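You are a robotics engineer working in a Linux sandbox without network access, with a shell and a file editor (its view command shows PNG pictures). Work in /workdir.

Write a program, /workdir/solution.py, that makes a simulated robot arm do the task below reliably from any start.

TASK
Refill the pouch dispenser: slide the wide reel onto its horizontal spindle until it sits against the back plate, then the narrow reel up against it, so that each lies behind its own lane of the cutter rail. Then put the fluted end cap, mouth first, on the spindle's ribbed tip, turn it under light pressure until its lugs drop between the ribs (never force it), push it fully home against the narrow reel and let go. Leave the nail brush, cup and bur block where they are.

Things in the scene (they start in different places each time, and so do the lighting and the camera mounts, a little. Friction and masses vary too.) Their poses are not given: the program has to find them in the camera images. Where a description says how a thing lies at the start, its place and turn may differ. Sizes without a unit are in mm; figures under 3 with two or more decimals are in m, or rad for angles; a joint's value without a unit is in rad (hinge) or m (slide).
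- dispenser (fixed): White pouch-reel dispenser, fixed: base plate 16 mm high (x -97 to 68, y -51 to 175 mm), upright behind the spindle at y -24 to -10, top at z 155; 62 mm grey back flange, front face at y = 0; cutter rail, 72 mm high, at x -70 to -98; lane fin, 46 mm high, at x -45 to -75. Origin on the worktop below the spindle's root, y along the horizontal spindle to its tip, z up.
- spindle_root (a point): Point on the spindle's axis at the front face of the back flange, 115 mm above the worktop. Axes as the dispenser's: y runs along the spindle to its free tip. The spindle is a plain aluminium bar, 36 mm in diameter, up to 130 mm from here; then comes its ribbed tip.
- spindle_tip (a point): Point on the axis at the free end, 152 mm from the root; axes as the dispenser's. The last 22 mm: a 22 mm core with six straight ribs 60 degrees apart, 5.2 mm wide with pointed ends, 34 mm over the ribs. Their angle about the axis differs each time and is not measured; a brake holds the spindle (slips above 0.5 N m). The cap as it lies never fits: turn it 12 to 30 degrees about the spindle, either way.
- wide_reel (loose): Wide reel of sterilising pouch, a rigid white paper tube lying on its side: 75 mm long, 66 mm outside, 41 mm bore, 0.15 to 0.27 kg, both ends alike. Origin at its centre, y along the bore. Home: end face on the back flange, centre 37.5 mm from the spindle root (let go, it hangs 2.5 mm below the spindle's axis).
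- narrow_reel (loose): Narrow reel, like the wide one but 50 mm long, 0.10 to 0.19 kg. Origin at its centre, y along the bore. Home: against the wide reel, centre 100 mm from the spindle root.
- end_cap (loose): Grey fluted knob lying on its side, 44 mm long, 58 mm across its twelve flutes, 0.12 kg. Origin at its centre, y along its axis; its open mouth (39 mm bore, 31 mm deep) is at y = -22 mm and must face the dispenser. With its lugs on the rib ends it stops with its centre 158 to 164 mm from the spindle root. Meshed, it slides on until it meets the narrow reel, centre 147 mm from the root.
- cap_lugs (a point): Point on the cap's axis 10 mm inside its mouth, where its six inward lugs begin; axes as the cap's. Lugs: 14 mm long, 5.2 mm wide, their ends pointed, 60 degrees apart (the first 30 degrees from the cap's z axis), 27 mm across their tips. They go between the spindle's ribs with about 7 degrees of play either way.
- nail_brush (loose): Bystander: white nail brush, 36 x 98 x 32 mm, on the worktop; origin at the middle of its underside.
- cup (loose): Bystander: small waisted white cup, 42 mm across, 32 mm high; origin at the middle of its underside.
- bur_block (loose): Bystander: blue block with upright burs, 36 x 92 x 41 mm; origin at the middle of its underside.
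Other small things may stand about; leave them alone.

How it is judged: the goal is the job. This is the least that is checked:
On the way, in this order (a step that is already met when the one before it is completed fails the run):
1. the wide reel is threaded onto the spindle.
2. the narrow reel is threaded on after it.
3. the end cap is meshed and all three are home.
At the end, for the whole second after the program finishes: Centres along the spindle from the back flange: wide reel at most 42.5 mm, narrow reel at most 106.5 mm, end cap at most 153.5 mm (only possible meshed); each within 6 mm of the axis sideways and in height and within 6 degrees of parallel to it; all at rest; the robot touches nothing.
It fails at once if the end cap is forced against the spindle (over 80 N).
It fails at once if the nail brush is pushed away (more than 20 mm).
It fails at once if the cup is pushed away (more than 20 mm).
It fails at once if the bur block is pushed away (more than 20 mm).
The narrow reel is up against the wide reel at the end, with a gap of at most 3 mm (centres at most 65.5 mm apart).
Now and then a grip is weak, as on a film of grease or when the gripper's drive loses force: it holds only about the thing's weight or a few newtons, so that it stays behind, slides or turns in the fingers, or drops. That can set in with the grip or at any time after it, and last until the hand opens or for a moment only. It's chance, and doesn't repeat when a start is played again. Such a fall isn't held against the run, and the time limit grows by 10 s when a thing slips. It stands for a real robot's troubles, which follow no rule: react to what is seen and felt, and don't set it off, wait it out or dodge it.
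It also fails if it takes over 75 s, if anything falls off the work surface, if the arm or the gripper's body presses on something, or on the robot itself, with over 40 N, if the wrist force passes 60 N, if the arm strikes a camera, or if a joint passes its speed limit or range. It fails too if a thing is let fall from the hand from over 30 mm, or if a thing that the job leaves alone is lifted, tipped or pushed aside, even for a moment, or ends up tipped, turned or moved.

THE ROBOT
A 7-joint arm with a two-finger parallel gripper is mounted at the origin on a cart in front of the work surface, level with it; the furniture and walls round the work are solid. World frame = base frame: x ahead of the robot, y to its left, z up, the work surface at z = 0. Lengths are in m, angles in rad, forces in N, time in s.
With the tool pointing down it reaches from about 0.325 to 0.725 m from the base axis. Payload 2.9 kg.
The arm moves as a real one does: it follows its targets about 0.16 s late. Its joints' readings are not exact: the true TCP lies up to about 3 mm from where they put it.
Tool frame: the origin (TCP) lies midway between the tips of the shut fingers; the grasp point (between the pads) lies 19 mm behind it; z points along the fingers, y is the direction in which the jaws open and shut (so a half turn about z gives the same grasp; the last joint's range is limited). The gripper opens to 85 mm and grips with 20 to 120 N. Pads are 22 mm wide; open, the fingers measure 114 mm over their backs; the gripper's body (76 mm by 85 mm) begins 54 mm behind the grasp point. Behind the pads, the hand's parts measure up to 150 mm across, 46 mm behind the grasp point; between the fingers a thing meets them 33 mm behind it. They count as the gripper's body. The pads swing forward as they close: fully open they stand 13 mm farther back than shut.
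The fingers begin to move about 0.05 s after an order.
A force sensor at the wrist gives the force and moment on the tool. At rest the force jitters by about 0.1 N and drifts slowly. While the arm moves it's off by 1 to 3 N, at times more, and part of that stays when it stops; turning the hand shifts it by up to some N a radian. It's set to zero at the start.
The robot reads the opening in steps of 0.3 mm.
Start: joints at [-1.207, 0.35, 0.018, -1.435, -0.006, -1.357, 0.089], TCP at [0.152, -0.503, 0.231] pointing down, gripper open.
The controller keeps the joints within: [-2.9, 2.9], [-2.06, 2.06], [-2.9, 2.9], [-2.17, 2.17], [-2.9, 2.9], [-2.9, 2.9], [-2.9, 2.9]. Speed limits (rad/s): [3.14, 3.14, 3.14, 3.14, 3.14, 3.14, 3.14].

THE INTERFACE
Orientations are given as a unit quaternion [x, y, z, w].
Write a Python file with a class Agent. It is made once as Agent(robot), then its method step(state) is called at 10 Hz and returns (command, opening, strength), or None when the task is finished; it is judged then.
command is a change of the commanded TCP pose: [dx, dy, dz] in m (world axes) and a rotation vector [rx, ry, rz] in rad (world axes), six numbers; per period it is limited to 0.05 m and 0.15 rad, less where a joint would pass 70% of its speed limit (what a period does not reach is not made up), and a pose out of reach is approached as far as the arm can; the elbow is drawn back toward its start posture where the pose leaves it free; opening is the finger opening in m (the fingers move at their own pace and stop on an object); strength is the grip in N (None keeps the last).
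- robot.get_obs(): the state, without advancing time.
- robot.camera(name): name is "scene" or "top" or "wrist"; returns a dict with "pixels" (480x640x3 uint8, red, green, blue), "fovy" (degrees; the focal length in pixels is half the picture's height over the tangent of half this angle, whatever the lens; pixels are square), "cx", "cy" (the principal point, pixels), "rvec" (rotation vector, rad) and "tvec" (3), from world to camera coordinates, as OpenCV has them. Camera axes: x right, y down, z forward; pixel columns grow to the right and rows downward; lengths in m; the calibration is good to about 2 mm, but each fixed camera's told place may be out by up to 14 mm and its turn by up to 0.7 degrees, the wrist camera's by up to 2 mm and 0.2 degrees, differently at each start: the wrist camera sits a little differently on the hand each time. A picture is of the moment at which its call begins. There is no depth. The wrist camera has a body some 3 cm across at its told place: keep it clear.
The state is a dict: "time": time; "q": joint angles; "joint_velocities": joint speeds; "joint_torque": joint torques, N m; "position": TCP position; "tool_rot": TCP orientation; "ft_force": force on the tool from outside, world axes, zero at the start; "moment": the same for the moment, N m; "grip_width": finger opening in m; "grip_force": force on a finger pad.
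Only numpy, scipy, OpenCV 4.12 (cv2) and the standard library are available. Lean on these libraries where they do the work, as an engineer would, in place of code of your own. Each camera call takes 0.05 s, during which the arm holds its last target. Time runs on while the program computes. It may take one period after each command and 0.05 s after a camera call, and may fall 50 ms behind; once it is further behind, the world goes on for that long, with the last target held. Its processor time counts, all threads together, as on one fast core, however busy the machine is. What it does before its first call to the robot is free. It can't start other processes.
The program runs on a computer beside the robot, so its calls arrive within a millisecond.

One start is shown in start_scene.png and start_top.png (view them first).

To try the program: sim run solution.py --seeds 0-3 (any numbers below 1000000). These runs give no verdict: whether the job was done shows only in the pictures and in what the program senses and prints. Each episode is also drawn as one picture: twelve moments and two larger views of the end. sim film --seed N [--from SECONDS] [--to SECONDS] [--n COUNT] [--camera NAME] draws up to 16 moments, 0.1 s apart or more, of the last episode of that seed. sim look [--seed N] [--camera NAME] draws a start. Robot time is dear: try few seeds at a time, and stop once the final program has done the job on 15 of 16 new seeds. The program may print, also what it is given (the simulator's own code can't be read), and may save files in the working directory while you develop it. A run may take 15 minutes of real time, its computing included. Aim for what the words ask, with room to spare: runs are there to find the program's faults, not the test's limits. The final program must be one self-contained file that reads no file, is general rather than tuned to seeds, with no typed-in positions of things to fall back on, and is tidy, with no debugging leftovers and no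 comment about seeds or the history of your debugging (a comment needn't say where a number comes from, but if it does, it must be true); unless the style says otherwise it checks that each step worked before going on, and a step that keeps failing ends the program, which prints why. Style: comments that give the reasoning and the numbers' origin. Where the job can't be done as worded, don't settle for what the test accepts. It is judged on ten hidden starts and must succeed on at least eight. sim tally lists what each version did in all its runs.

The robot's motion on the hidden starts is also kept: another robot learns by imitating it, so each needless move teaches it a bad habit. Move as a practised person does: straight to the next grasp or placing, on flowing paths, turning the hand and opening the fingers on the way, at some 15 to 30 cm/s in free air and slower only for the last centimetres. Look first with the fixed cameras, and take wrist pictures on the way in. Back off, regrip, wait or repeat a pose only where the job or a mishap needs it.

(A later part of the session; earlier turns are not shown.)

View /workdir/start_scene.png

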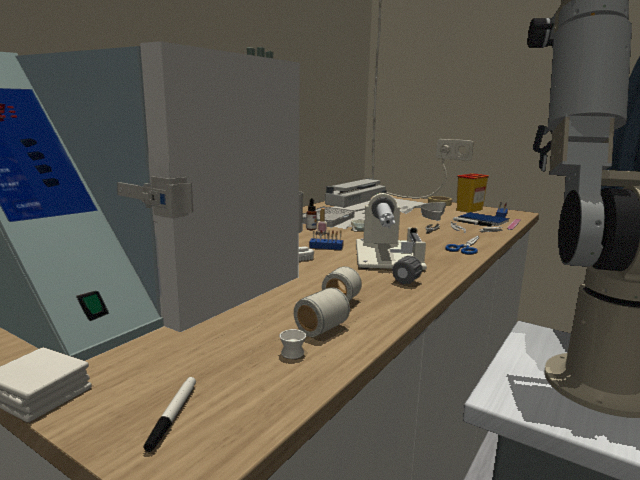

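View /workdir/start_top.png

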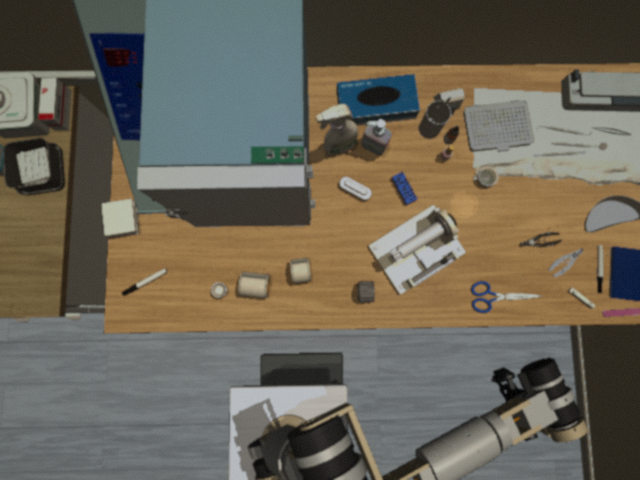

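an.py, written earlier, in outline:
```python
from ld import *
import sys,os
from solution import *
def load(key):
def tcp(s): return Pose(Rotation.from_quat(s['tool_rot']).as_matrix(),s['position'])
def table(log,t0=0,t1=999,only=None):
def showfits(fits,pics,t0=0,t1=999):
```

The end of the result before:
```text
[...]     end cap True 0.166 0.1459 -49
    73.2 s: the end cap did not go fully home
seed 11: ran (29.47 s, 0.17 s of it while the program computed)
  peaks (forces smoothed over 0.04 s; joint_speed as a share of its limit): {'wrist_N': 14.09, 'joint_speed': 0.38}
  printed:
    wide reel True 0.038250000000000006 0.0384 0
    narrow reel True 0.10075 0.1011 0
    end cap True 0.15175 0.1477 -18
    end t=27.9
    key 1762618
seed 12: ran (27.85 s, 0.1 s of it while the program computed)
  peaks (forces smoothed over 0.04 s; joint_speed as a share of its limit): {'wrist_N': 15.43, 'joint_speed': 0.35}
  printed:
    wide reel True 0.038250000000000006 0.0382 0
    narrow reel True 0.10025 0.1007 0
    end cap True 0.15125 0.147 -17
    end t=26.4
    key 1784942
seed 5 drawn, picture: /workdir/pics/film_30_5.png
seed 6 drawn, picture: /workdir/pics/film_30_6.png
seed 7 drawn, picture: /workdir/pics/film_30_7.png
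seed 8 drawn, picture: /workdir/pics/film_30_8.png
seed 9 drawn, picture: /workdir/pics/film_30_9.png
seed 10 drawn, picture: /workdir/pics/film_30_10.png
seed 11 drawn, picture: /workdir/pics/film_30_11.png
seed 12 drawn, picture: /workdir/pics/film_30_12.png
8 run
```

```bash
cd /workdir; python3 - <<'E'
from an import *
log,fits,pics=load(1818628);table(log,24,52,['thread','recover'])
I=[i for i,p in enumerate(pics) if 'thread' in p['phase'] and 'mesh' not in p['phase']]
sheet(pics,fits,[I[0],I[1],I[2]-6,I[2],I[3],I[4]],c=3,sc=1)
E
```

View /workdir/pics/a.png

```text
24.00 load/thread/push       p   -2.1  188.2  116.1 cmd  180.5 off  0.0  0.0 roll   0.0 F   0.0   0.0   0.0 w 57.6 g 27 cpu 0 
24.10 load/thread/push       p   -3.5  185.1  115.7 cmd  176.5 off  0.0  0.0 roll   0.0 F  -1.3   0.4   0.0 w 57.6 g 27 cpu 0 
24.20 load/thread/push       p   -1.7  182.3  115.5 cmd  172.5 off  0.0  0.0 roll   0.0 F   0.0   0.7  -0.0 w 57.6 g 27 cpu 0 
24.30 load/thread/push       p    0.1  179.1  115.4 cmd  168.5 off  0.0  0.0 roll   0.0 F  -0.0   0.7   0.3 w 57.6 g 27 cpu 0 
24.40 load/thread/push       p    1.1  175.4  115.3 cmd  165.6 off  0.0  0.0 roll   0.0 F   0.0   0.4   0.2 w 57.6 g 27 cpu 0 
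24.50 load/thread/push       p    1.7  171.7  115.3 cmd  164.2 off  0.0  0.0 roll   0.0 F   0.1   0.3   0.0 w 57.6 g 27 cpu 0 
24.60 load/thread/push       p    1.5  168.5  115.2 cmd  163.0 off  0.0  0.0 roll   0.0 F   0.1   0.3   0.0 w 57.6 g 27 cpu 0 
24.70 load/thread/push       p    0.7  166.2  115.3 cmd  161.8 off  0.0  0.0 roll   0.0 F  -0.1   0.7   0.5 w 57.6 g 27 cpu 0 
24.80 load/thread/push       p    0.3  164.6  115.2 cmd  160.6 off  0.0  0.0 roll   0.0 F  -0.2   0.7   0.4 w 57.6 g 27 cpu 0 
24.90 load/thread/push       p   -0.1  164.1  115.3 cmd  159.4 off  0.0  0.0 roll   0.0 F   0.1   1.0   0.6 w 57.6 g 27 cpu 0 
25.05 load/thread/mesh       p    0.1  163.7  115.0 cmd  159.8 off -0.0  0.2 roll  -3.5 F  -1.5   7.8   4.7 w 57.6 g 28 cpu 14 [163.2, 163.8]
25.20 load/thread/mesh       p   -0.0  163.5  114.4 cmd  160.2 off -0.0  0.7 roll  -6.5 F   0.7   8.8  12.0 w 57.6 g 29 cpu 12 [163.0, 163.5]
25.35 load/thread/mesh       p   -0.1  163.2  113.7 cmd  161.0 off -0.0  1.0 roll  -7.5 F  -0.7  11.5   7.1 w 57.6 g 28 cpu 12 [162.2, 163.3]
25.50 load/thread/mesh       p   -0.2  163.0  113.5 cmd  161.5 off -0.0  1.1 roll -10.1 F  -0.2   9.3   4.9 w 57.6 g 28 cpu 14 [161.8, 163.1]
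25.65 load/thread/mesh       p    0.1  162.9  113.6 cmd  161.7 off -0.0  1.2 roll -13.6 F   0.3   6.8   3.5 w 57.6 g 28 cpu 10 [161.8, 163.0]
25.80 load/thread/mesh       p    0.4  162.3  113.8 cmd  161.6 off -0.0  1.3 roll -17.1 F   0.1   4.3   2.1 w 57.6 g 28 cpu 11 [161.2, 162.6]
25.95 load/thread/mesh       p    0.3  161.6  113.9 cmd  160.5 off -0.0  1.3 roll -17.8 F   0.9   1.9   1.2 w 57.6 g 27 cpu 18 [160.8, 161.9]
26.10 load/thread/mesh       p   -1.5  160.9  114.0 cmd  159.5 off -0.0  1.3 roll -18.8 F   1.0   2.1   0.7 w 57.6 g 27 cpu 10 [160.2, 161.1]
26.25 load/thread/mesh       p   -1.3  159.9  115.3 cmd  158.1 off -0.0  1.3 roll -18.8 F   0.2   0.7   0.2 w 57.6 g 27 cpu 12 [160.2, 160.4]
26.40 load/thread/mesh       p   -1.8  159.2  116.0 cmd  156.7 off -0.0  1.3 roll -18.8 F   0.4   1.1   0.1 w 57.6 g 27 cpu 10 [159.8, 159.4]
26.55 load/thread/mesh       p   -1.3  159.1  116.1 cmd  155.3 off -0.0  1.3 roll -18.8 F  -0.0   0.6   0.3 w 57.6 g 27 cpu 10 [159.5, 159.1]
26.70 load/thread/mesh       p   -0.8  157.9  117.5 cmd  153.9 off -0.0  1.3 roll -18.8 F  -0.2   0.4  -0.4 w 57.6 g 27 cpu 13 [159.2, 158.8]
26.85 load/thread/mesh       p   -0.4  156.5  117.9 cmd  152.8 off -0.0  1.3 roll -19.6 F  -0.1   2.0  -1.6 w 57.6 g 27 cpu 16 [158.2, 157.3]
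27.00 load/thread/mesh       p   -0.1  154.4  117.5 cmd  151.4 off -0.0  1.3 roll -19.6 F  -0.6   1.0   0.1 w 57.6 g 28 cpu 14 [155.8, 155.0]
27.10 load/thread/push       p    0.2  153.4  117.3 cmd  148.6 off -0.0  1.3 roll -19.6 F  -0.0   0.5   0.4 w 57.6 g 28 cpu 0 
27.20 load/thread/push       p   -0.0  152.2  117.0 cmd  147.2 off -0.0  1.3 roll -19.6 F  -0.2   0.7   0.3 w 57.6 g 28 cpu 1 
27.30 load/thread/push       p   -0.1  150.3  116.8 cmd  146.0 off -0.0  1.3 roll -19.6 F  -0.2   0.7   0.5 w 57.6 g 28 cpu 0 
27.40 load/thread/push       p   -0.0  148.6  116.7 cmd  144.8 off -0.0  1.3 roll -19.6 F  -0.0   0.3   0.4 w 57.6 g 28 cpu 0 
27.50 load/thread/push       p    0.1  147.9  116.5 cmd  143.6 off -0.0  1.3 roll -19.6 F  -0.3   3.3   1.6 w 57.6 g 28 cpu 0 
27.70 load/recover/back_off  p    0.3  147.8  116.1 cmd  148.6 off -0.0  1.5 roll -19.6 F  -1.4  10.1   5.7 w 57.6 g 28 cpu 32 
27.80 load/recover/back_off  p    0.3  147.7  116.1 cmd  153.6 off -0.0  1.7 roll -19.6 F  -1.4   9.6   5.2 w 57.6 g 28 cpu 0 
27.90 load/recover/back_off  p    0.4  147.8  115.7 cmd  158.6 off -0.0  1.7 roll -19.6 F  -0.5   3.8   2.2 w 57.6 g 28 cpu 0 
28.00 load/recover/back_off  p    0.3  148.8  115.0 cmd  163.6 off -0.0  1.7 roll -19.6 F  -0.5  -0.3   0.4 w 57.6 g 28 cpu 0 
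28.10 load/recover/back_off  p   -0.2  154.7  115.3 cmd  168.6 off -0.0  1.7 roll -19.6 F  -0.9   0.6  -0.1 w 57.6 g 28 cpu 0 
28.20 load/recover/back_off  p   -0.4  160.3  116.1 cmd  173.6 off -0.0  1.7 roll -19.6 F  -0.2   0.6   0.1 w 57.6 g 28 cpu 0 
28.30 load/recover/back_off  p   -0.4  165.7  116.6 cmd  178.6 off -0.0  1.7 roll -19.6 F   0.1   0.4   0.0 w 57.6 g 28 cpu 0 
28.40 load/recover/back_off  p   -0.3  171.1  116.9 cmd  183.6 off -0.0  1.7 roll -19.6 F  -0.0   0.6   0.2 w 57.6 g 28 cpu 0 
28.50 load/recover/back_off  p   -0.2  176.2  117.1 cmd  188.6 off -0.0  1.7 roll -19.6 F  -0.2   0.5   0.3 w 57.6 g 28 cpu 0 
28.60 load/recover/back_off  p   -0.1  181.4  117.1 cmd  193.6 off -0.0  1.7 roll -19.6 F   0.1   0.4  -0.1 w 57.6 g 28 cpu 0 
28.70 load/recover/back_off  p   -0.1  186.5  117.1 cmd  198.6 off -0.0  1.7 roll -19.6 F  -0.3   0.3   0.3 w 57.6 g 28 cpu 0 
28.80 load/recover/back_off  p   -0.0  191.5  117.1 cmd  203.6 off -0.0  1.7 roll -19.6 F  -0.1   0.5   0.6 w 57.6 g 28 cpu 0 
28.90 ecover/set_down/travel p   -0.1  196.5  117.1 cmd  203.6 off -0.0  1.7 roll -19.6 F  -1.0   0.5   0.0 w 57.6 g 28 cpu 0 
29.00 ecover/set_down/travel p   -0.6  201.2  117.1 cmd  203.6 off -0.0  1.7 roll -19.6 F  -0.4   0.4   0.2 w 57.6 g 28 cpu 0 
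29.10 ecover/set_down/travel p   -2.5  205.1  117.6 cmd  203.6 off -0.0  1.7 roll -19.6 F  -0.0  -0.3   0.5 w 57.6 g 28 cpu 1 
29.20 ecover/set_down/travel p   -4.7  210.0  118.2 cmd  203.6 off -0.0  1.7 roll -19.6 F  -0.6   0.5  -0.1 w 57.6 g 28 cpu 0 
29.30 ecover/set_down/travel p   -3.3  216.2  119.2 cmd  203.6 off -0.0  1.7 roll -19.6 F  -1.2  -0.1  -0.2 w 57.6 g 28 cpu 0 
29.40 ecover/set_down/travel p    2.0  224.1  120.2 cmd  203.6 off -0.0  1.7 roll -19.6 F   0.1   0.4   0.2 w 57.6 g 28 cpu 0 
29.50 ecover/set_down/travel p    5.5  231.3  120.9 cmd  203.6 off -0.0  1.7 roll -19.6 F  -0.3   0.5   0.2 w 57.6 g 28 cpu 1 
29.60 ecover/set_down/travel p    6.8  238.0  121.4 cmd  203.6 off -0.0  1.7 roll -19.6 F  -0.7  -0.4   0.7 w 57.6 g 28 cpu 1 
29.70 ecover/set_down/travel p    6.8  244.3  121.7 cmd  203.6 off -0.0  1.7 roll -19.6 F  -1.0   0.6   0.2 w 57.6 g 28 cpu 0 
29.80 ecover/set_down/travel p    7.4  250.2  121.6 cmd  203.6 off -0.0  1.7 roll -19.6 F  -0.4   0.8   0.4 w 57.6 g 28 cpu 2 
29.90 ecover/set_down/travel p    8.0  255.5  121.2 cmd  203.6 off -0.0  1.7 roll -19.6 F   0.1   0.6   1.0 w 57.6 g 28 cpu 0 
30.00 ecover/set_down/travel p    8.6  261.6  120.7 cmd  203.6 off -0.0  1.7 roll -19.6 F   0.2   0.5   0.3 w 57.6 g 28 cpu 0 
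30.10 ecover/set_down/travel p    9.2  266.7  120.5 cmd  203.6 off -0.0  1.7 roll -19.6 F   0.2   0.6   1.1 w 57.6 g 28 cpu 0 
30.20 ecover/set_down/travel p    9.6  271.0  117.4 cmd  203.6 off -0.0  1.7 roll -19.6 F   0.2   0.6   1.1 w 57.6 g 28 cpu 0 
30.30 ecover/set_down/travel p    9.5  274.7  112.1 cmd  203.6 off -0.0  1.7 roll -19.6 F   0.6   0.4   0.8 w 57.6 g 28 cpu 0 
30.40 ecover/set_down/travel p    8.3  275.3  103.9 cmd  203.6 off -0.0  1.7 roll -19.6 F  -0.4  -0.5   0.6 w 57.6 g 28 cpu 1 
30.50 ecover/set_down/travel p    7.0  275.3   91.7 cmd  203.6 off -0.0  1.7 roll -19.6 F  -0.2   0.4   0.9 w 57.6 g 28 cpu 0 
30.60 ecover/set_down/travel p    5.5  275.4   77.8 cmd  203.6 off -0.0  1.7 roll -19.6 F  -0.1  -0.1   0.2 w 57.6 g 28 cpu 1 
30.70 ecover/set_down/travel p    4.4  275.3   65.3 cmd  203.6 off -0.0  1.7 roll -19.6 F  -0.4   0.6  -0.4 w 57.6 g 28 cpu 0 
30.80 load/recover/set_down  p    4.1  275.1   55.5 cmd  203.6 off -0.0  1.7 roll -19.6 F  -0.1   0.0   0.3 w 57.6 g 28 cpu 0 
30.90 load/recover/set_down  p    4.2  275.0   49.2 cmd  203.6 off -0.0  1.7 roll -19.6 F  -0.3   0.4   0.5 w 57.6 g 28 cpu 0 
31.00 load/recover/set_down  p    4.3  275.0   44.9 cmd  203.6 off -0.0  1.7 roll -19.6 F  -0.1   0.7   0.1 w 57.6 g 28 cpu 0 
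31.10 load/recover/set_down  p    4.4  274.9   41.3 cmd  203.6 off -0.0  1.7 roll -19.6 F  -0.1   0.3   0.6 w 57.6 g 28 cpu 0 
31.20 load/recover/set_down  p    4.4  275.0   38.3 cmd  203.6 off -0.0  1.7 roll -19.6 F  -0.5   0.8   0.1 w 57.6 g 28 cpu 0 
31.30 load/recover/set_down  p    4.3  275.1   36.3 cmd  203.6 off -0.0  1.7 roll -19.6 F  -0.3   0.7   0.2 w 57.6 g 28 cpu 0 
31.40 load/recover/set_down  p    4.4  275.0   35.0 cmd  203.6 off -0.0  1.7 roll -19.6 F  -0.7   0.8   0.4 w 57.6 g 28 cpu 0 
31.50 load/recover/set_down  p    4.4  275.1   33.9 cmd  203.6 off -0.0  1.7 roll -19.6 F  -0.4   0.9   0.6 w 57.6 g 28 cpu 0 
31.60 load/recover/set_down  p    4.4  275.1   32.8 cmd  203.6 off -0.0  1.7 roll -19.6 F  -0.4   0.7   0.4 w 57.6 g 28 cpu 0 
31.70 load/recover/set_down  p    4.5  275.1   31.8 cmd  203.6 off -0.0  1.7 roll -19.6 F  -0.3   0.8   0.3 w 57.6 g 28 cpu 0 
31.80 load/recover/set_down  p    4.5  275.1   30.8 cmd  203.6 off -0.0  1.7 roll -19.6 F  -0.5   0.6   0.3 w 57.6 g 28 cpu 0 
31.90 et_down/open_hand/wait p    6.4  276.4   11.7 cmd  203.6 off -0.0  1.7 roll -19.6 F  -0.6   2.2   9.7 w 57.6 g 29 cpu 0 
32.00 et_down/open_hand/wait p    6.6  276.2   10.9 cmd  203.6 off -0.0  1.7 roll -19.6 F  -0.1   0.1   0.6 w 63.3 g 0 cpu 1 
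34.80 load/thread/push       p   -1.4  188.3  116.7 cmd  180.5 off  0.0  0.0 roll   0.0 F   0.0   0.0   0.0 w 57.6 g 27 cpu 0 
34.90 load/thread/push       p   -2.8  185.1  116.0 cmd  176.5 off  0.0  0.0 roll   0.0 F   0.1   0.3  -0.5 w 57.6 g 27 cpu 0 
35.00 load/thread/push       p   -2.3  182.2  115.7 cmd  172.5 off  0.0  0.0 roll   0.0 F   0.6   0.5  -0.2 w 57.6 g 27 cpu 0 
35.10 load/thread/push       p   -0.6  178.9  115.5 cmd  168.5 off  0.0  0.0 roll   0.0 F   0.1   0.7  -0.2 w 57.6 g 27 cpu 0 
35.20 load/thread/push       p    0.5  175.2  115.4 cmd  165.6 off  0.0  0.0 roll   0.0 F  -0.3   0.8  -0.0 w 57.6 g 27 cpu 0 
35.30 load/thread/push       p    1.1  171.5  115.3 cmd  164.2 off  0.0  0.0 roll   0.0 F   0.6   0.6   0.0 w 57.6 g 27 cpu 0 
35.40 load/thread/push       p    0.9  168.3  115.2 cmd  163.0 off  0.0  0.0 roll   0.0 F   0.2   0.6  -0.1 w 57.6 g 27 cpu 0 
35.50 load/thread/push       p    0.4  166.1  115.2 cmd  161.8 off  0.0  0.0 roll   0.0 F   0.1   0.7  -0.3 w 57.6 g 27 cpu 0 
35.60 load/thread/push       p    0.3  164.5  115.2 cmd  160.6 off  0.0  0.0 roll   0.0 F   0.1   0.7  -0.1 w 57.6 g 27 cpu 0 
35.70 load/thread/push       p    0.1  164.2  115.2 cmd  159.4 off  0.0  0.0 roll   0.0 F   0.7   1.7   0.4 w 57.6 g 27 cpu 0 
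35.85 load/thread/mesh       p    0.2  162.4  115.1 cmd  159.1 off  0.0  0.0 roll  -2.8 F  -0.2   3.1   0.9 w 57.6 g 27 cpu 14 [163.8, 163.2]
36.00 load/thread/mesh       p    1.3  163.9  114.7 cmd  162.8 off  0.0  0.0 roll  -3.3 F   0.9   1.8   1.4 w 57.6 g 27 cpu 15 [164.0, 161.6]
36.15 load/thread/mesh       p    0.6  164.8  113.3 cmd  164.7 off  0.0  0.0 roll  -5.4 F   1.9   2.7   1.7 w 57.6 g 28 cpu 14 [165.2, 163.0]
36.30 load/thread/mesh       p    0.6  163.9  114.2 cmd  163.4 off  0.0  0.0 roll  -5.5 F   1.4   1.6  -0.0 w 57.6 g 27 cpu 18 [165.2, 164.1]
36.45 load/thread/mesh       p   -0.2  164.0  114.9 cmd  162.1 off  0.0  0.0 roll  -5.9 F   1.1   1.7  -0.3 w 57.6 g 27 cpu 15 [165.8, 164.0]
36.60 load/thread/mesh       p   -0.3  163.9  114.8 cmd  160.9 off  0.0  0.0 roll  -6.3 F   1.4   1.8   0.4 w 57.6 g 27 cpu 12 [165.8, 163.9]
36.75 load/thread/mesh       p   -0.4  163.9  114.7 cmd  159.7 off  0.0  0.0 roll  -6.8 F   1.6   1.8   1.4 w 57.6 g 27 cpu 17 [165.5, 163.9]
36.90 load/thread/mesh       p   -0.5  163.0  115.1 cmd  158.8 off  0.0  0.0 roll  -8.0 F   1.6   2.2  -0.1 w 57.6 g 27 cpu 14 [165.2, 163.7]
37.05 load/thread/mesh       p    0.2  161.7  115.8 cmd  158.8 off  0.1  0.0 roll -11.5 F   1.9   5.2  -0.6 w 57.6 g 27 cpu 20 [164.0, 162.0]
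37.20 load/thread/mesh       p    0.5  163.0  115.8 cmd  163.1 off  0.1  0.0 roll -15.0 F   1.9   4.0   1.0 w 57.6 g 27 cpu 15 [163.2, 161.0]
37.35 load/thread/mesh       p    0.3  161.5  115.6 cmd  163.2 off  0.1  0.0 roll -18.5 F   1.7   5.9   1.5 w 57.6 g 27 cpu 11 [162.0, 162.3]
37.50 load/thread/mesh       p   -0.4  159.6  115.6 cmd  161.8 off  0.1  0.0 roll -18.5 F   1.8   0.3   0.4 w 57.6 g 27 cpu 13 [160.2, 160.3]
37.65 load/thread/mesh       p   -1.2  159.6  115.5 cmd  160.4 off  0.1  0.0 roll -18.5 F   2.2   0.2  -0.3 w 57.6 g 27 cpu 12 [159.8, 159.5]
37.80 load/thread/mesh       p   -1.0  159.5  115.5 cmd  159.0 off  0.1  0.0 roll -18.5 F   1.0   0.6  -0.3 w 57.6 g 27 cpu 13 [159.8, 159.6]
37.95 load/thread/mesh       p   -0.7  160.4  115.6 cmd  157.6 off  0.1  0.0 roll -18.5 F   0.5   0.5  -0.0 w 57.6 g 27 cpu 12 [160.0, 160.0]
38.10 load/thread/mesh       p   -0.4  161.1  115.9 cmd  156.2 off  0.1  0.0 roll -18.5 F   0.4   1.2  -0.3 w 57.6 g 27 cpu 13 [160.8, 161.0]
38.25 load/thread/mesh       p   -0.0  158.6  116.9 cmd  154.8 off  0.1  0.0 roll -18.5 F   0.5   0.5  -0.0 w 57.6 g 27 cpu 14 [159.8, 159.2]
38.40 load/thread/mesh       p    0.3  156.9  116.1 cmd  153.4 off  0.1  0.0 roll -18.5 F   0.5   0.5  -0.2 w 57.6 g 27 cpu 14 [157.8, 157.5]
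38.55 load/thread/mesh       p    0.7  155.4  115.7 cmd  152.0 off  0.1  0.0 roll -18.5 F   0.2   0.5  -0.1 w 57.6 g 27 cpu 15 [155.8, 155.9]
38.70 load/thread/mesh       p    0.5  153.9  115.5 cmd  150.6 off  0.1  0.0 roll -18.5 F   0.1   0.8   0.1 w 57.6 g 27 cpu 14 [154.2, 154.5]
38.80 load/thread/push       p    0.2  152.9  115.4 cmd  148.1 off  0.1  0.0 roll -18.5 F   0.3   0.8   0.3 w 57.6 g 27 cpu 0 
38.90 load/thread/push       p    0.2  151.9  115.4 cmd  146.9 off  0.1  0.0 roll -18.5 F   0.2   2.3   1.1 w 57.6 g 27 cpu 0 
39.00 load/thread/push       p    0.2  151.6  115.2 cmd  146.6 off  0.1  0.2 roll -18.5 F  -0.7   7.4   5.2 w 57.6 g 28 cpu 0 
39.10 load/thread/push       p    0.3  151.4  115.1 cmd  146.7 off  0.1  0.5 roll -18.5 F  -1.3  10.8   7.5 w 57.6 g 28 cpu 0 
39.20 load/thread/push       p    0.2  151.3  115.1 cmd  146.9 off  0.1  0.8 roll -18.5 F  -1.4  11.8   7.9 w 57.6 g 28 cpu 1 
39.30 load/thread/push       p    0.2  151.3  115.2 cmd  147.1 off  0.1  1.1 roll -18.5 F  -1.3  11.7   6.9 w 57.6 g 28 cpu 0 
39.40 load/thread/push       p    0.2  151.3  115.2 cmd  147.3 off  0.1  1.3 roll -18.5 F  -1.3  11.0   6.4 w 57.6 g 28 cpu 0 
39.50 load/thread/push       p    0.2  151.3  115.2 cmd  147.3 off  0.1  1.6 roll -18.5 F  -1.1  10.8   6.2 w 57.6 g 28 cpu 0 
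39.60 load/thread/push       p    0.3  151.3  115.2 cmd  147.4 off  0.1  1.8 roll -18.5 F  -1.1  10.3   5.9 w 57.6 g 28 cpu 0 
39.70 load/thread/push       p    0.2  151.3  115.2 cmd  147.4 off  0.1  2.0 roll -18.5 F  -1.1   9.9   5.7 w 57.6 g 28 cpu 0 
39.80 load/thread/push       p    0.2  151.3  115.2 cmd  147.3 off  0.1  2.2 roll -18.5 F  -1.0   9.5   5.5 w 57.6 g 28 cpu 0 
39.90 load/thread/push       p    0.2  151.3  115.2 cmd  147.2 off  0.1  2.4 roll -18.5 F  -1.0   9.1   5.3 w 57.6 g 28 cpu 0 
40.00 load/thread/push       p    0.3  151.3  115.3 cmd  147.1 off  0.1  2.5 roll -18.5 F  -0.8   9.0   3.8 w 57.6 g 28 cpu 0 
40.10 load/thread/push       p    0.2  151.3  115.3 cmd  146.9 off  0.1  2.6 roll -18.5 F  -0.8   8.6   2.8 w 57.6 g 28 cpu 0 
40.20 load/thread/push       p    0.3  151.3  115.4 cmd  146.7 off  0.1  2.6 roll -18.5 F  -0.9   8.5   1.7 w 57.6 g 28 cpu 0 
40.30 load/thread/push       p    0.3  151.3  115.4 cmd  146.5 off  0.1  2.6 roll -18.5 F  -0.7   8.4   0.8 w 57.6 g 28 cpu 0 
40.40 load/thread/push       p    0.3  151.3  115.5 cmd  146.3 off  0.1  2.6 roll -18.5 F  -0.6   8.3   0.0 w 57.6 g 27 cpu 0 
40.50 load/thread/push       p    0.3  151.2  115.6 cmd  146.1 off  0.1  2.6 roll -18.5 F  -0.5   8.3  -0.7 w 57.6 g 27 cpu 0 
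40.60 load/thread/push       p    0.3  151.2  115.6 cmd  145.9 off  0.1  2.6 roll -18.5 F  -0.4   8.4  -1.9 w 57.6 g 27 cpu 0 
40.70 load/thread/push       p    0.4  151.2  115.6 cmd  145.8 off  0.1  2.6 roll -18.5 F  -0.6   8.9  -1.0 w 57.6 g 27 cpu 0 
40.80 load/thread/push       p    0.3  151.2  115.6 cmd  145.7 off  0.1  2.6 roll -18.5 F  -0.5   9.4  -0.6 w 57.6 g 27 cpu 0 
40.90 load/thread/push       p    0.3  151.1  115.6 cmd  145.7 off  0.1  2.6 roll -18.5 F  -0.7   9.8  -0.4 w 57.6 g 27 cpu 0 
41.00 load/thread/push       p    0.4  151.1  115.6 cmd  145.7 off  0.1  2.6 roll -18.5 F  -0.8  10.0  -0.1 w 57.6 g 27 cpu 0 
41.10 load/thread/push       p    0.4  151.1  115.6 cmd  145.7 off  0.1  2.6 roll -18.5 F  -0.8  10.2  -0.1 w 57.6 g 27 cpu 2 
41.20 load/thread/push       p    0.4  151.1  115.6 cmd  145.7 off  0.1  2.6 roll -18.5 F  -0.7  10.1  -0.1 w 57.6 g 27 cpu 1 
41.30 load/thread/push       p    0.3  151.1  115.6 cmd  145.8 off  0.1  2.6 roll -18.5 F  -0.8  10.1  -0.0 w 57.6 g 27 cpu 0 
41.40 load/thread/push       p    0.4  151.1  115.6 cmd  145.8 off  0.1  2.6 roll -18.5 F  -0.9  10.1   0.0 w 57.6 g 27 cpu 1 
41.50 load/thread/push       p    0.4  151.1  115.6 cmd  145.8 off  0.1  2.6 roll -18.5 F  -0.9  10.2  -0.0 w 57.6 g 27 cpu 0 
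41.60 load/thread/push       p    0.4  151.1  115.6 cmd  145.8 off  0.1  2.6 roll -18.5 F  -0.8  10.2   0.0 w 57.6 g 27 cpu 0 
41.70 load/thread/push       p    0.4  151.1  115.6 cmd  145.8 off  0.1  2.6 roll -18.5 F  -0.9  10.2  -0.0 w 57.6 g 27 cpu 0 
41.80 load/thread/push       p    0.3  151.1  115.6 cmd  145.8 off  0.1  2.6 roll -18.5 F  -0.8  10.1   0.0 w 57.6 g 27 cpu 0 
41.90 load/thread/push       p    0.4  151.1  115.6 cmd  145.9 off  0.1  2.6 roll -18.5 F  -0.7  10.1  -0.0 w 57.6 g 27 cpu 1 
42.05 recover/open_hand/wait p    7.1  146.8   97.3 cmd  145.9 off  0.1  2.6 roll -18.5 F  -0.8  10.2  -0.1 w 57.6 g 27 cpu 13 
42.15 recover/open_hand/wait p    7.5  143.1   98.7 cmd  145.9 off  0.1  2.6 roll -18.5 F   2.0   0.9   1.7 w 63.3 g 0 cpu 0 
42.95 load/thread/push       p   -0.3  153.0  114.8 cmd  149.4 off  0.0 -1.0 roll -18.5 F  -0.2  -0.2   1.6 w 57.6 g 30 cpu 0 
43.05 load/thread/push       p   -0.4  152.9  114.9 cmd  147.5 off  0.0 -1.0 roll -18.5 F   0.3  -0.4   1.1 w 57.6 g 30 cpu 0 
43.15 load/thread/push       p   -0.3  153.0  114.9 cmd  146.3 off  0.0 -1.0 roll -18.5 F   0.1  -0.4   0.2 w 57.6 g 30 cpu 0 
43.25 load/thread/push       p    0.1  152.4  115.2 cmd  145.7 off  0.0 -1.0 roll -18.5 F  -1.1   4.9   1.3 w 57.6 g 30 cpu 0 
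43.35 load/thread/push       p    0.2  152.2  115.0 cmd  145.7 off  0.0 -0.8 roll -18.5 F  -1.3   9.8   5.2 w 57.6 g 30 cpu 0 
43.45 load/thread/push       p    0.2  152.2  115.0 cmd  145.9 off -0.0 -0.5 roll -18.5 F  -1.6  12.1   7.1 w 57.6 g 30 cpu 0 
43.55 load/thread/push       p    0.1  152.1  115.0 cmd  146.2 off -0.0 -0.3 roll -18.5 F  -1.7  12.4   6.7 w 57.6 g 30 cpu 0 
43.65 load/thread/push       p    0.2  152.1  115.1 cmd  146.5 off -0.0 -0.0 roll -18.5 F  -1.6  12.0   6.3 w 57.6 g 30 cpu 0 
43.75 load/thread/push       p    0.2  152.1  115.0 cmd  146.6 off -0.0  0.2 roll -18.5 F  -1.4  11.6   6.1 w 57.6 g 30 cpu 0 
43.85 load/thread/push       p    0.2  152.1  115.1 cmd  146.8 off -0.0  0.4 roll -18.5 F  -1.3  11.4   5.9 w 57.6 g 30 cpu 1 
43.95 load/thread/push       p    0.1  152.1  115.0 cmd  147.0 off -0.0  0.6 roll -18.5 F  -1.4  11.1   5.7 w 57.6 g 30 cpu 0 
44.05 load/thread/push       p    0.1  152.1  115.0 cmd  147.0 off -0.0  0.8 roll -18.5 F  -1.3  10.8   5.7 w 57.6 g 30 cpu 0 
44.15 load/thread/push       p    0.2  152.1  115.0 cmd  147.1 off -0.0  1.0 roll -18.5 F  -1.3  10.6   5.3 w 57.6 g 30 cpu 0 
44.25 load/thread/push       p    0.2  152.1  115.0 cmd  147.1 off -0.0  1.2 roll -18.5 F  -1.3  10.2   5.2 w 57.6 g 30 cpu 0 
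44.35 load/thread/push       p    0.1  152.1  115.0 cmd  147.1 off -0.0  1.4 roll -18.5 F  -1.1   9.9   5.0 w 57.6 g 30 cpu 0 
44.45 load/thread/push       p    0.1  152.2  115.0 cmd  147.1 off -0.0  1.6 roll -18.5 F  -1.1   9.6   4.9 w 57.6 g 30 cpu 0 
44.55 load/thread/push       p    0.2  152.2  115.1 cmd  147.0 off -0.0  1.7 roll -18.5 F  -1.1   9.0   4.8 w 57.6 g 30 cpu 0 
44.65 load/thread/push       p    0.1  152.2  115.1 cmd  146.8 off -0.0  1.9 roll -18.5 F  -1.0   8.6   4.4 w 57.6 g 30 cpu 0 
44.75 load/thread/push       p    0.2  152.2  115.1 cmd  146.6 off -0.0  2.0 roll -18.5 F  -1.0   8.1   4.0 w 57.6 g 30 cpu 0 
44.85 load/thread/push       p    0.2  152.1  115.1 cmd  146.3 off -0.0  2.1 roll -18.5 F  -0.9   8.0   3.2 w 57.6 g 30 cpu 0 
44.95 load/thread/push       p    0.1  152.1  115.2 cmd  146.1 off -0.0  2.1 roll -18.5 F  -1.1   7.8   1.8 w 57.6 g 30 cpu 0 
45.05 load/thread/push       p    0.1  152.1  115.3 cmd  145.8 off -0.0  2.1 roll -18.5 F  -1.0   7.9   0.5 w 57.6 g 29 cpu 0 
45.15 load/thread/push       p    0.1  152.0  115.4 cmd  145.5 off -0.0  2.1 roll -18.5 F  -1.2   7.8  -0.6 w 57.6 g 29 cpu 1 
45.25 load/thread/push       p    0.2  152.0  115.5 cmd  145.3 off -0.0  2.1 roll -18.5 F  -1.3   7.9  -1.7 w 57.6 g 29 cpu 0 
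45.35 load/thread/push       p    0.1  152.0  115.6 cmd  145.1 off -0.0  2.0 roll -18.5 F  -0.6   8.0  -2.2 w 57.6 g 29 cpu 0 
45.45 load/thread/push       p    0.1  151.9  115.6 cmd  144.8 off -0.0  2.0 roll -18.5 F  -0.5   8.2  -3.2 w 57.6 g 29 cpu 0 
45.55 load/thread/push       p    0.1  151.9  115.7 cmd  144.7 off -0.0  1.8 roll -18.5 F  -0.7   8.5  -4.4 w 57.6 g 28 cpu 1 
45.65 load/thread/push       p    0.1  151.9  115.7 cmd  144.6 off -0.0  1.7 roll -18.5 F  -0.9   9.3  -2.9 w 57.6 g 29 cpu 0 
45.75 load/thread/push       p    0.2  151.9  115.6 cmd  144.6 off -0.0  1.7 roll -18.5 F  -1.2   9.9  -1.9 w 57.6 g 29 cpu 0 
45.85 load/thread/push       p    0.1  151.9  115.6 cmd  144.6 off -0.0  1.7 roll -18.5 F  -1.3  10.5  -1.4 w 57.6 g 29 cpu 1 
45.95 load/thread/push       p    0.2  151.9  115.6 cmd  144.7 off -0.0  1.7 roll -18.5 F  -1.3  10.6  -1.2 w 57.6 g 29 cpu 0 
46.05 load/thread/push       p    0.1  151.9  115.6 cmd  144.8 off -0.0  1.7 roll -18.5 F  -1.4  10.6  -1.3 w 57.6 g 29 cpu 0 
46.15 load/thread/push       p    0.1  151.9  115.6 cmd  144.8 off -0.0  1.7 roll -18.5 F  -1.4  10.5  -1.2 w 57.6 g 29 cpu 0 
46.30 load/recover/back_off  p    0.1  151.9  115.6 cmd  149.8 off -0.0  1.7 roll -18.5 F  -1.4  10.6  -1.2 w 57.6 g 29 cpu 15 
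46.40 load/recover/back_off  p    0.1  151.9  115.6 cmd  154.8 off -0.0  1.7 roll -18.5 F  -1.3  10.5  -1.1 w 57.6 g 29 cpu 1 
46.50 load/recover/back_off  p    0.1  152.1  115.4 cmd  159.8 off -0.0  1.7 roll -18.5 F  -0.6   5.5   0.6 w 57.6 g 29 cpu 1 
46.60 load/recover/back_off  p    0.1  152.7  115.5 cmd  164.8 off -0.0  1.7 roll -18.5 F  -0.2  -0.3  -1.0 w 57.6 g 29 cpu 0 
46.70 load/recover/back_off  p   -0.3  156.3  116.1 cmd  169.8 off -0.0  1.7 roll -18.5 F  -0.7  -0.3  -1.3 w 57.6 g 29 cpu 0 
46.80 load/recover/back_off  p   -0.2  161.8  116.5 cmd  174.8 off -0.0  1.7 roll -18.5 F  -0.1  -0.3  -1.6 w 57.6 g 29 cpu 0 
46.90 load/recover/back_off  p   -0.2  167.2  116.8 cmd  179.8 off -0.0  1.7 roll -18.5 F  -0.3  -0.0  -1.3 w 57.6 g 29 cpu 0 
47.00 load/recover/back_off  p   -0.2  172.4  117.0 cmd  184.8 off -0.0  1.7 roll -18.5 F  -0.5  -0.2  -1.5 w 57.6 g 29 cpu 0 
47.10 load/recover/back_off  p   -0.1  177.5  117.1 cmd  189.8 off -0.0  1.7 roll -18.5 F  -0.2  -0.6  -0.9 w 57.6 g 29 cpu 0 
47.20 load/recover/back_off  p   -0.2  182.6  117.1 cmd  194.8 off -0.0  1.7 roll -18.5 F  -0.1  -0.4  -1.3 w 57.6 g 29 cpu 1 
47.30 load/recover/back_off  p   -0.1  187.7  117.1 cmd  199.8 off -0.0  1.7 roll -18.5 F  -0.2  -0.5  -1.0 w 57.6 g 29 cpu 0 
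47.40 ecover/set_down/travel p   -0.1  192.7  117.1 cmd  199.8 off -0.0  1.7 roll -18.5 F  -0.2  -0.2  -1.3 w 57.6 g 29 cpu 0 
47.50 ecover/set_down/travel p   -0.3  197.6  117.1 cmd  199.8 off -0.0  1.7 roll -18.5 F  -0.1  -0.8  -1.3 w 57.6 g 29 cpu 1 
47.60 ecover/set_down/travel p   -1.2  201.8  117.4 cmd  199.8 off -0.0  1.7 roll -18.5 F  -0.1  -0.6  -1.3 w 57.6 g 29 cpu 0 
47.70 ecover/set_down/travel p   -3.6  206.0  118.0 cmd  199.8 off -0.0  1.7 roll -18.5 F  -0.7  -0.5  -1.6 w 57.6 g 29 cpu 0 
47.80 ecover/set_down/travel p   -5.3  211.8  119.0 cmd  199.8 off -0.0  1.7 roll -18.5 F  -0.5  -0.5  -1.4 w 57.6 g 29 cpu 1 
47.90 ecover/set_down/travel p   -2.9  219.0  120.2 cmd  199.8 off -0.0  1.7 roll -18.5 F  -0.7  -0.4  -1.2 w 57.6 g 29 cpu 0 
48.00 ecover/set_down/travel p    1.1  226.9  121.4 cmd  199.8 off -0.0  1.7 roll -18.5 F  -0.0  -0.6  -0.9 w 57.6 g 29 cpu 0 
48.10 ecover/set_down/travel p    4.2  234.1  122.8 cmd  199.8 off -0.0  1.7 roll -18.5 F   1.0   0.5  -1.2 w 57.6 g 29 cpu 0 
48.20 ecover/set_down/travel p    3.9  240.4  124.0 cmd  199.8 off -0.0  1.7 roll -18.5 F  -0.6  -0.3  -0.9 w 57.6 g 29 cpu 0 
48.30 ecover/set_down/travel p    4.5  246.4  125.1 cmd  199.8 off -0.0  1.7 roll -18.5 F   0.1   0.4  -1.3 w 57.6 g 29 cpu 0 
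48.40 ecover/set_down/travel p    5.1  251.5  125.8 cmd  199.8 off -0.0  1.7 roll -18.5 F  -0.3  -0.5  -1.3 w 57.6 g 29 cpu 0 
48.50 ecover/set_down/travel p    5.6  257.7  125.6 cmd  199.8 off -0.0  1.7 roll -18.5 F   0.4  -0.5  -1.3 w 57.6 g 29 cpu 0 
48.60 ecover/set_down/travel p    6.2  263.5  125.1 cmd  199.8 off -0.0  1.7 roll -18.5 F  -0.0  -0.5  -0.7 w 57.6 g 29 cpu 0 
48.70 ecover/set_down/travel p    6.8  268.1  123.8 cmd  199.8 off -0.0  1.7 roll -18.5 F  -0.2  -0.4  -1.6 w 57.6 g 29 cpu 0 
48.80 ecover/set_down/travel p    6.9  272.6  118.3 cmd  199.8 off -0.0  1.7 roll -18.5 F  -0.4  -0.6  -1.5 w 57.6 g 29 cpu 0 
48.90 ecover/set_down/travel p    6.5  274.5  110.1 cmd  199.8 off -0.0  1.7 roll -18.5 F  -0.4  -0.9  -0.8 w 57.6 g 29 cpu 0 
49.00 ecover/set_down/travel p    5.6  274.8   97.4 cmd  199.8 off -0.0  1.7 roll -18.5 F   0.3  -0.3  -1.6 w 57.6 g 29 cpu 0 
49.10 ecover/set_down/travel p    4.6  275.1   82.9 cmd  199.8 off -0.0  1.7 roll -18.5 F   0.2  -0.5  -0.8 w 57.6 g 29 cpu 0 
49.20 ecover/set_down/travel p    3.6  275.1   69.7 cmd  199.8 off -0.0  1.7 roll -18.5 F  -0.5  -0.4  -1.3 w 57.6 g 29 cpu 0 
49.30 load/recover/set_down  p    3.3  274.9   59.0 cmd  199.8 off -0.0  1.7 roll -18.5 F  -0.3  -0.4  -1.5 w 57.6 g 29 cpu 0 
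49.40 load/recover/set_down  p    3.8  275.1   51.5 cmd  199.8 off -0.0  1.7 roll -18.5 F  -0.7  -0.1  -1.4 w 57.6 g 29 cpu 1 
49.50 load/recover/set_down  p    4.0  275.1   46.5 cmd  199.8 off -0.0  1.7 roll -18.5 F  -0.1   0.1  -1.7 w 57.6 g 29 cpu 0 
49.60 load/recover/set_down  p    4.1  275.1   42.7 cmd  199.8 off -0.0  1.7 roll -18.5 F  -0.2  -0.4  -1.1 w 57.6 g 29 cpu 0 
49.70 load/recover/set_down  p    4.0  275.2   39.5 cmd  199.8 off -0.0  1.7 roll -18.5 F  -0.3  -0.3  -1.3 w 57.6 g 29 cpu 0 
49.80 load/recover/set_down  p    4.0  275.2   37.5 cmd  199.8 off -0.0  1.7 roll -18.5 F  -0.2  -0.4  -1.5 w 57.6 g 29 cpu 0 
49.90 load/recover/set_down  p    4.1  275.2   36.1 cmd  199.8 off -0.0  1.7 roll -18.5 F  -0.3  -0.4  -1.4 w 57.6 g 29 cpu 0 
50.00 load/recover/set_down  p    4.1  275.2   35.0 cmd  199.8 off -0.0  1.7 roll -18.5 F  -0.3  -0.2  -1.0 w 57.6 g 29 cpu 0 
50.10 load/recover/set_down  p    4.2  275.2   33.9 cmd  199.8 off -0.0  1.7 roll -18.5 F  -0.3  -0.4  -1.3 w 57.6 g 29 cpu 0 
50.20 load/recover/set_down  p    4.2  275.3   32.9 cmd  199.8 off -0.0  1.7 roll -18.5 F  -0.2  -0.3  -1.2 w 57.6 g 29 cpu 0 
50.30 load/recover/set_down  p    4.2  275.3   31.9 cmd  199.8 off -0.0  1.7 roll -18.5 F  -0.4  -0.4  -1.3 w 57.6 g 29 cpu 0 
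50.40 load/recover/set_down  p    4.2  275.3   30.9 cmd  199.8 off -0.0  1.7 roll -18.5 F  -0.3  -0.3   0.7 w 57.6 g 29 cpu 0 
50.50 et_down/open_hand/wait p    5.3  276.6   11.6 cmd  199.8 off -0.0  1.7 roll -18.5 F  -0.6   1.7   9.7 w 57.6 g 30 cpu 0 
50.60 et_down/open_hand/wait p    5.5  276.2   10.7 cmd  199.8 off -0.0  1.7 roll -18.5 F   0.1  -0.3  -1.0 w 63.3 g 0 cpu 0
```

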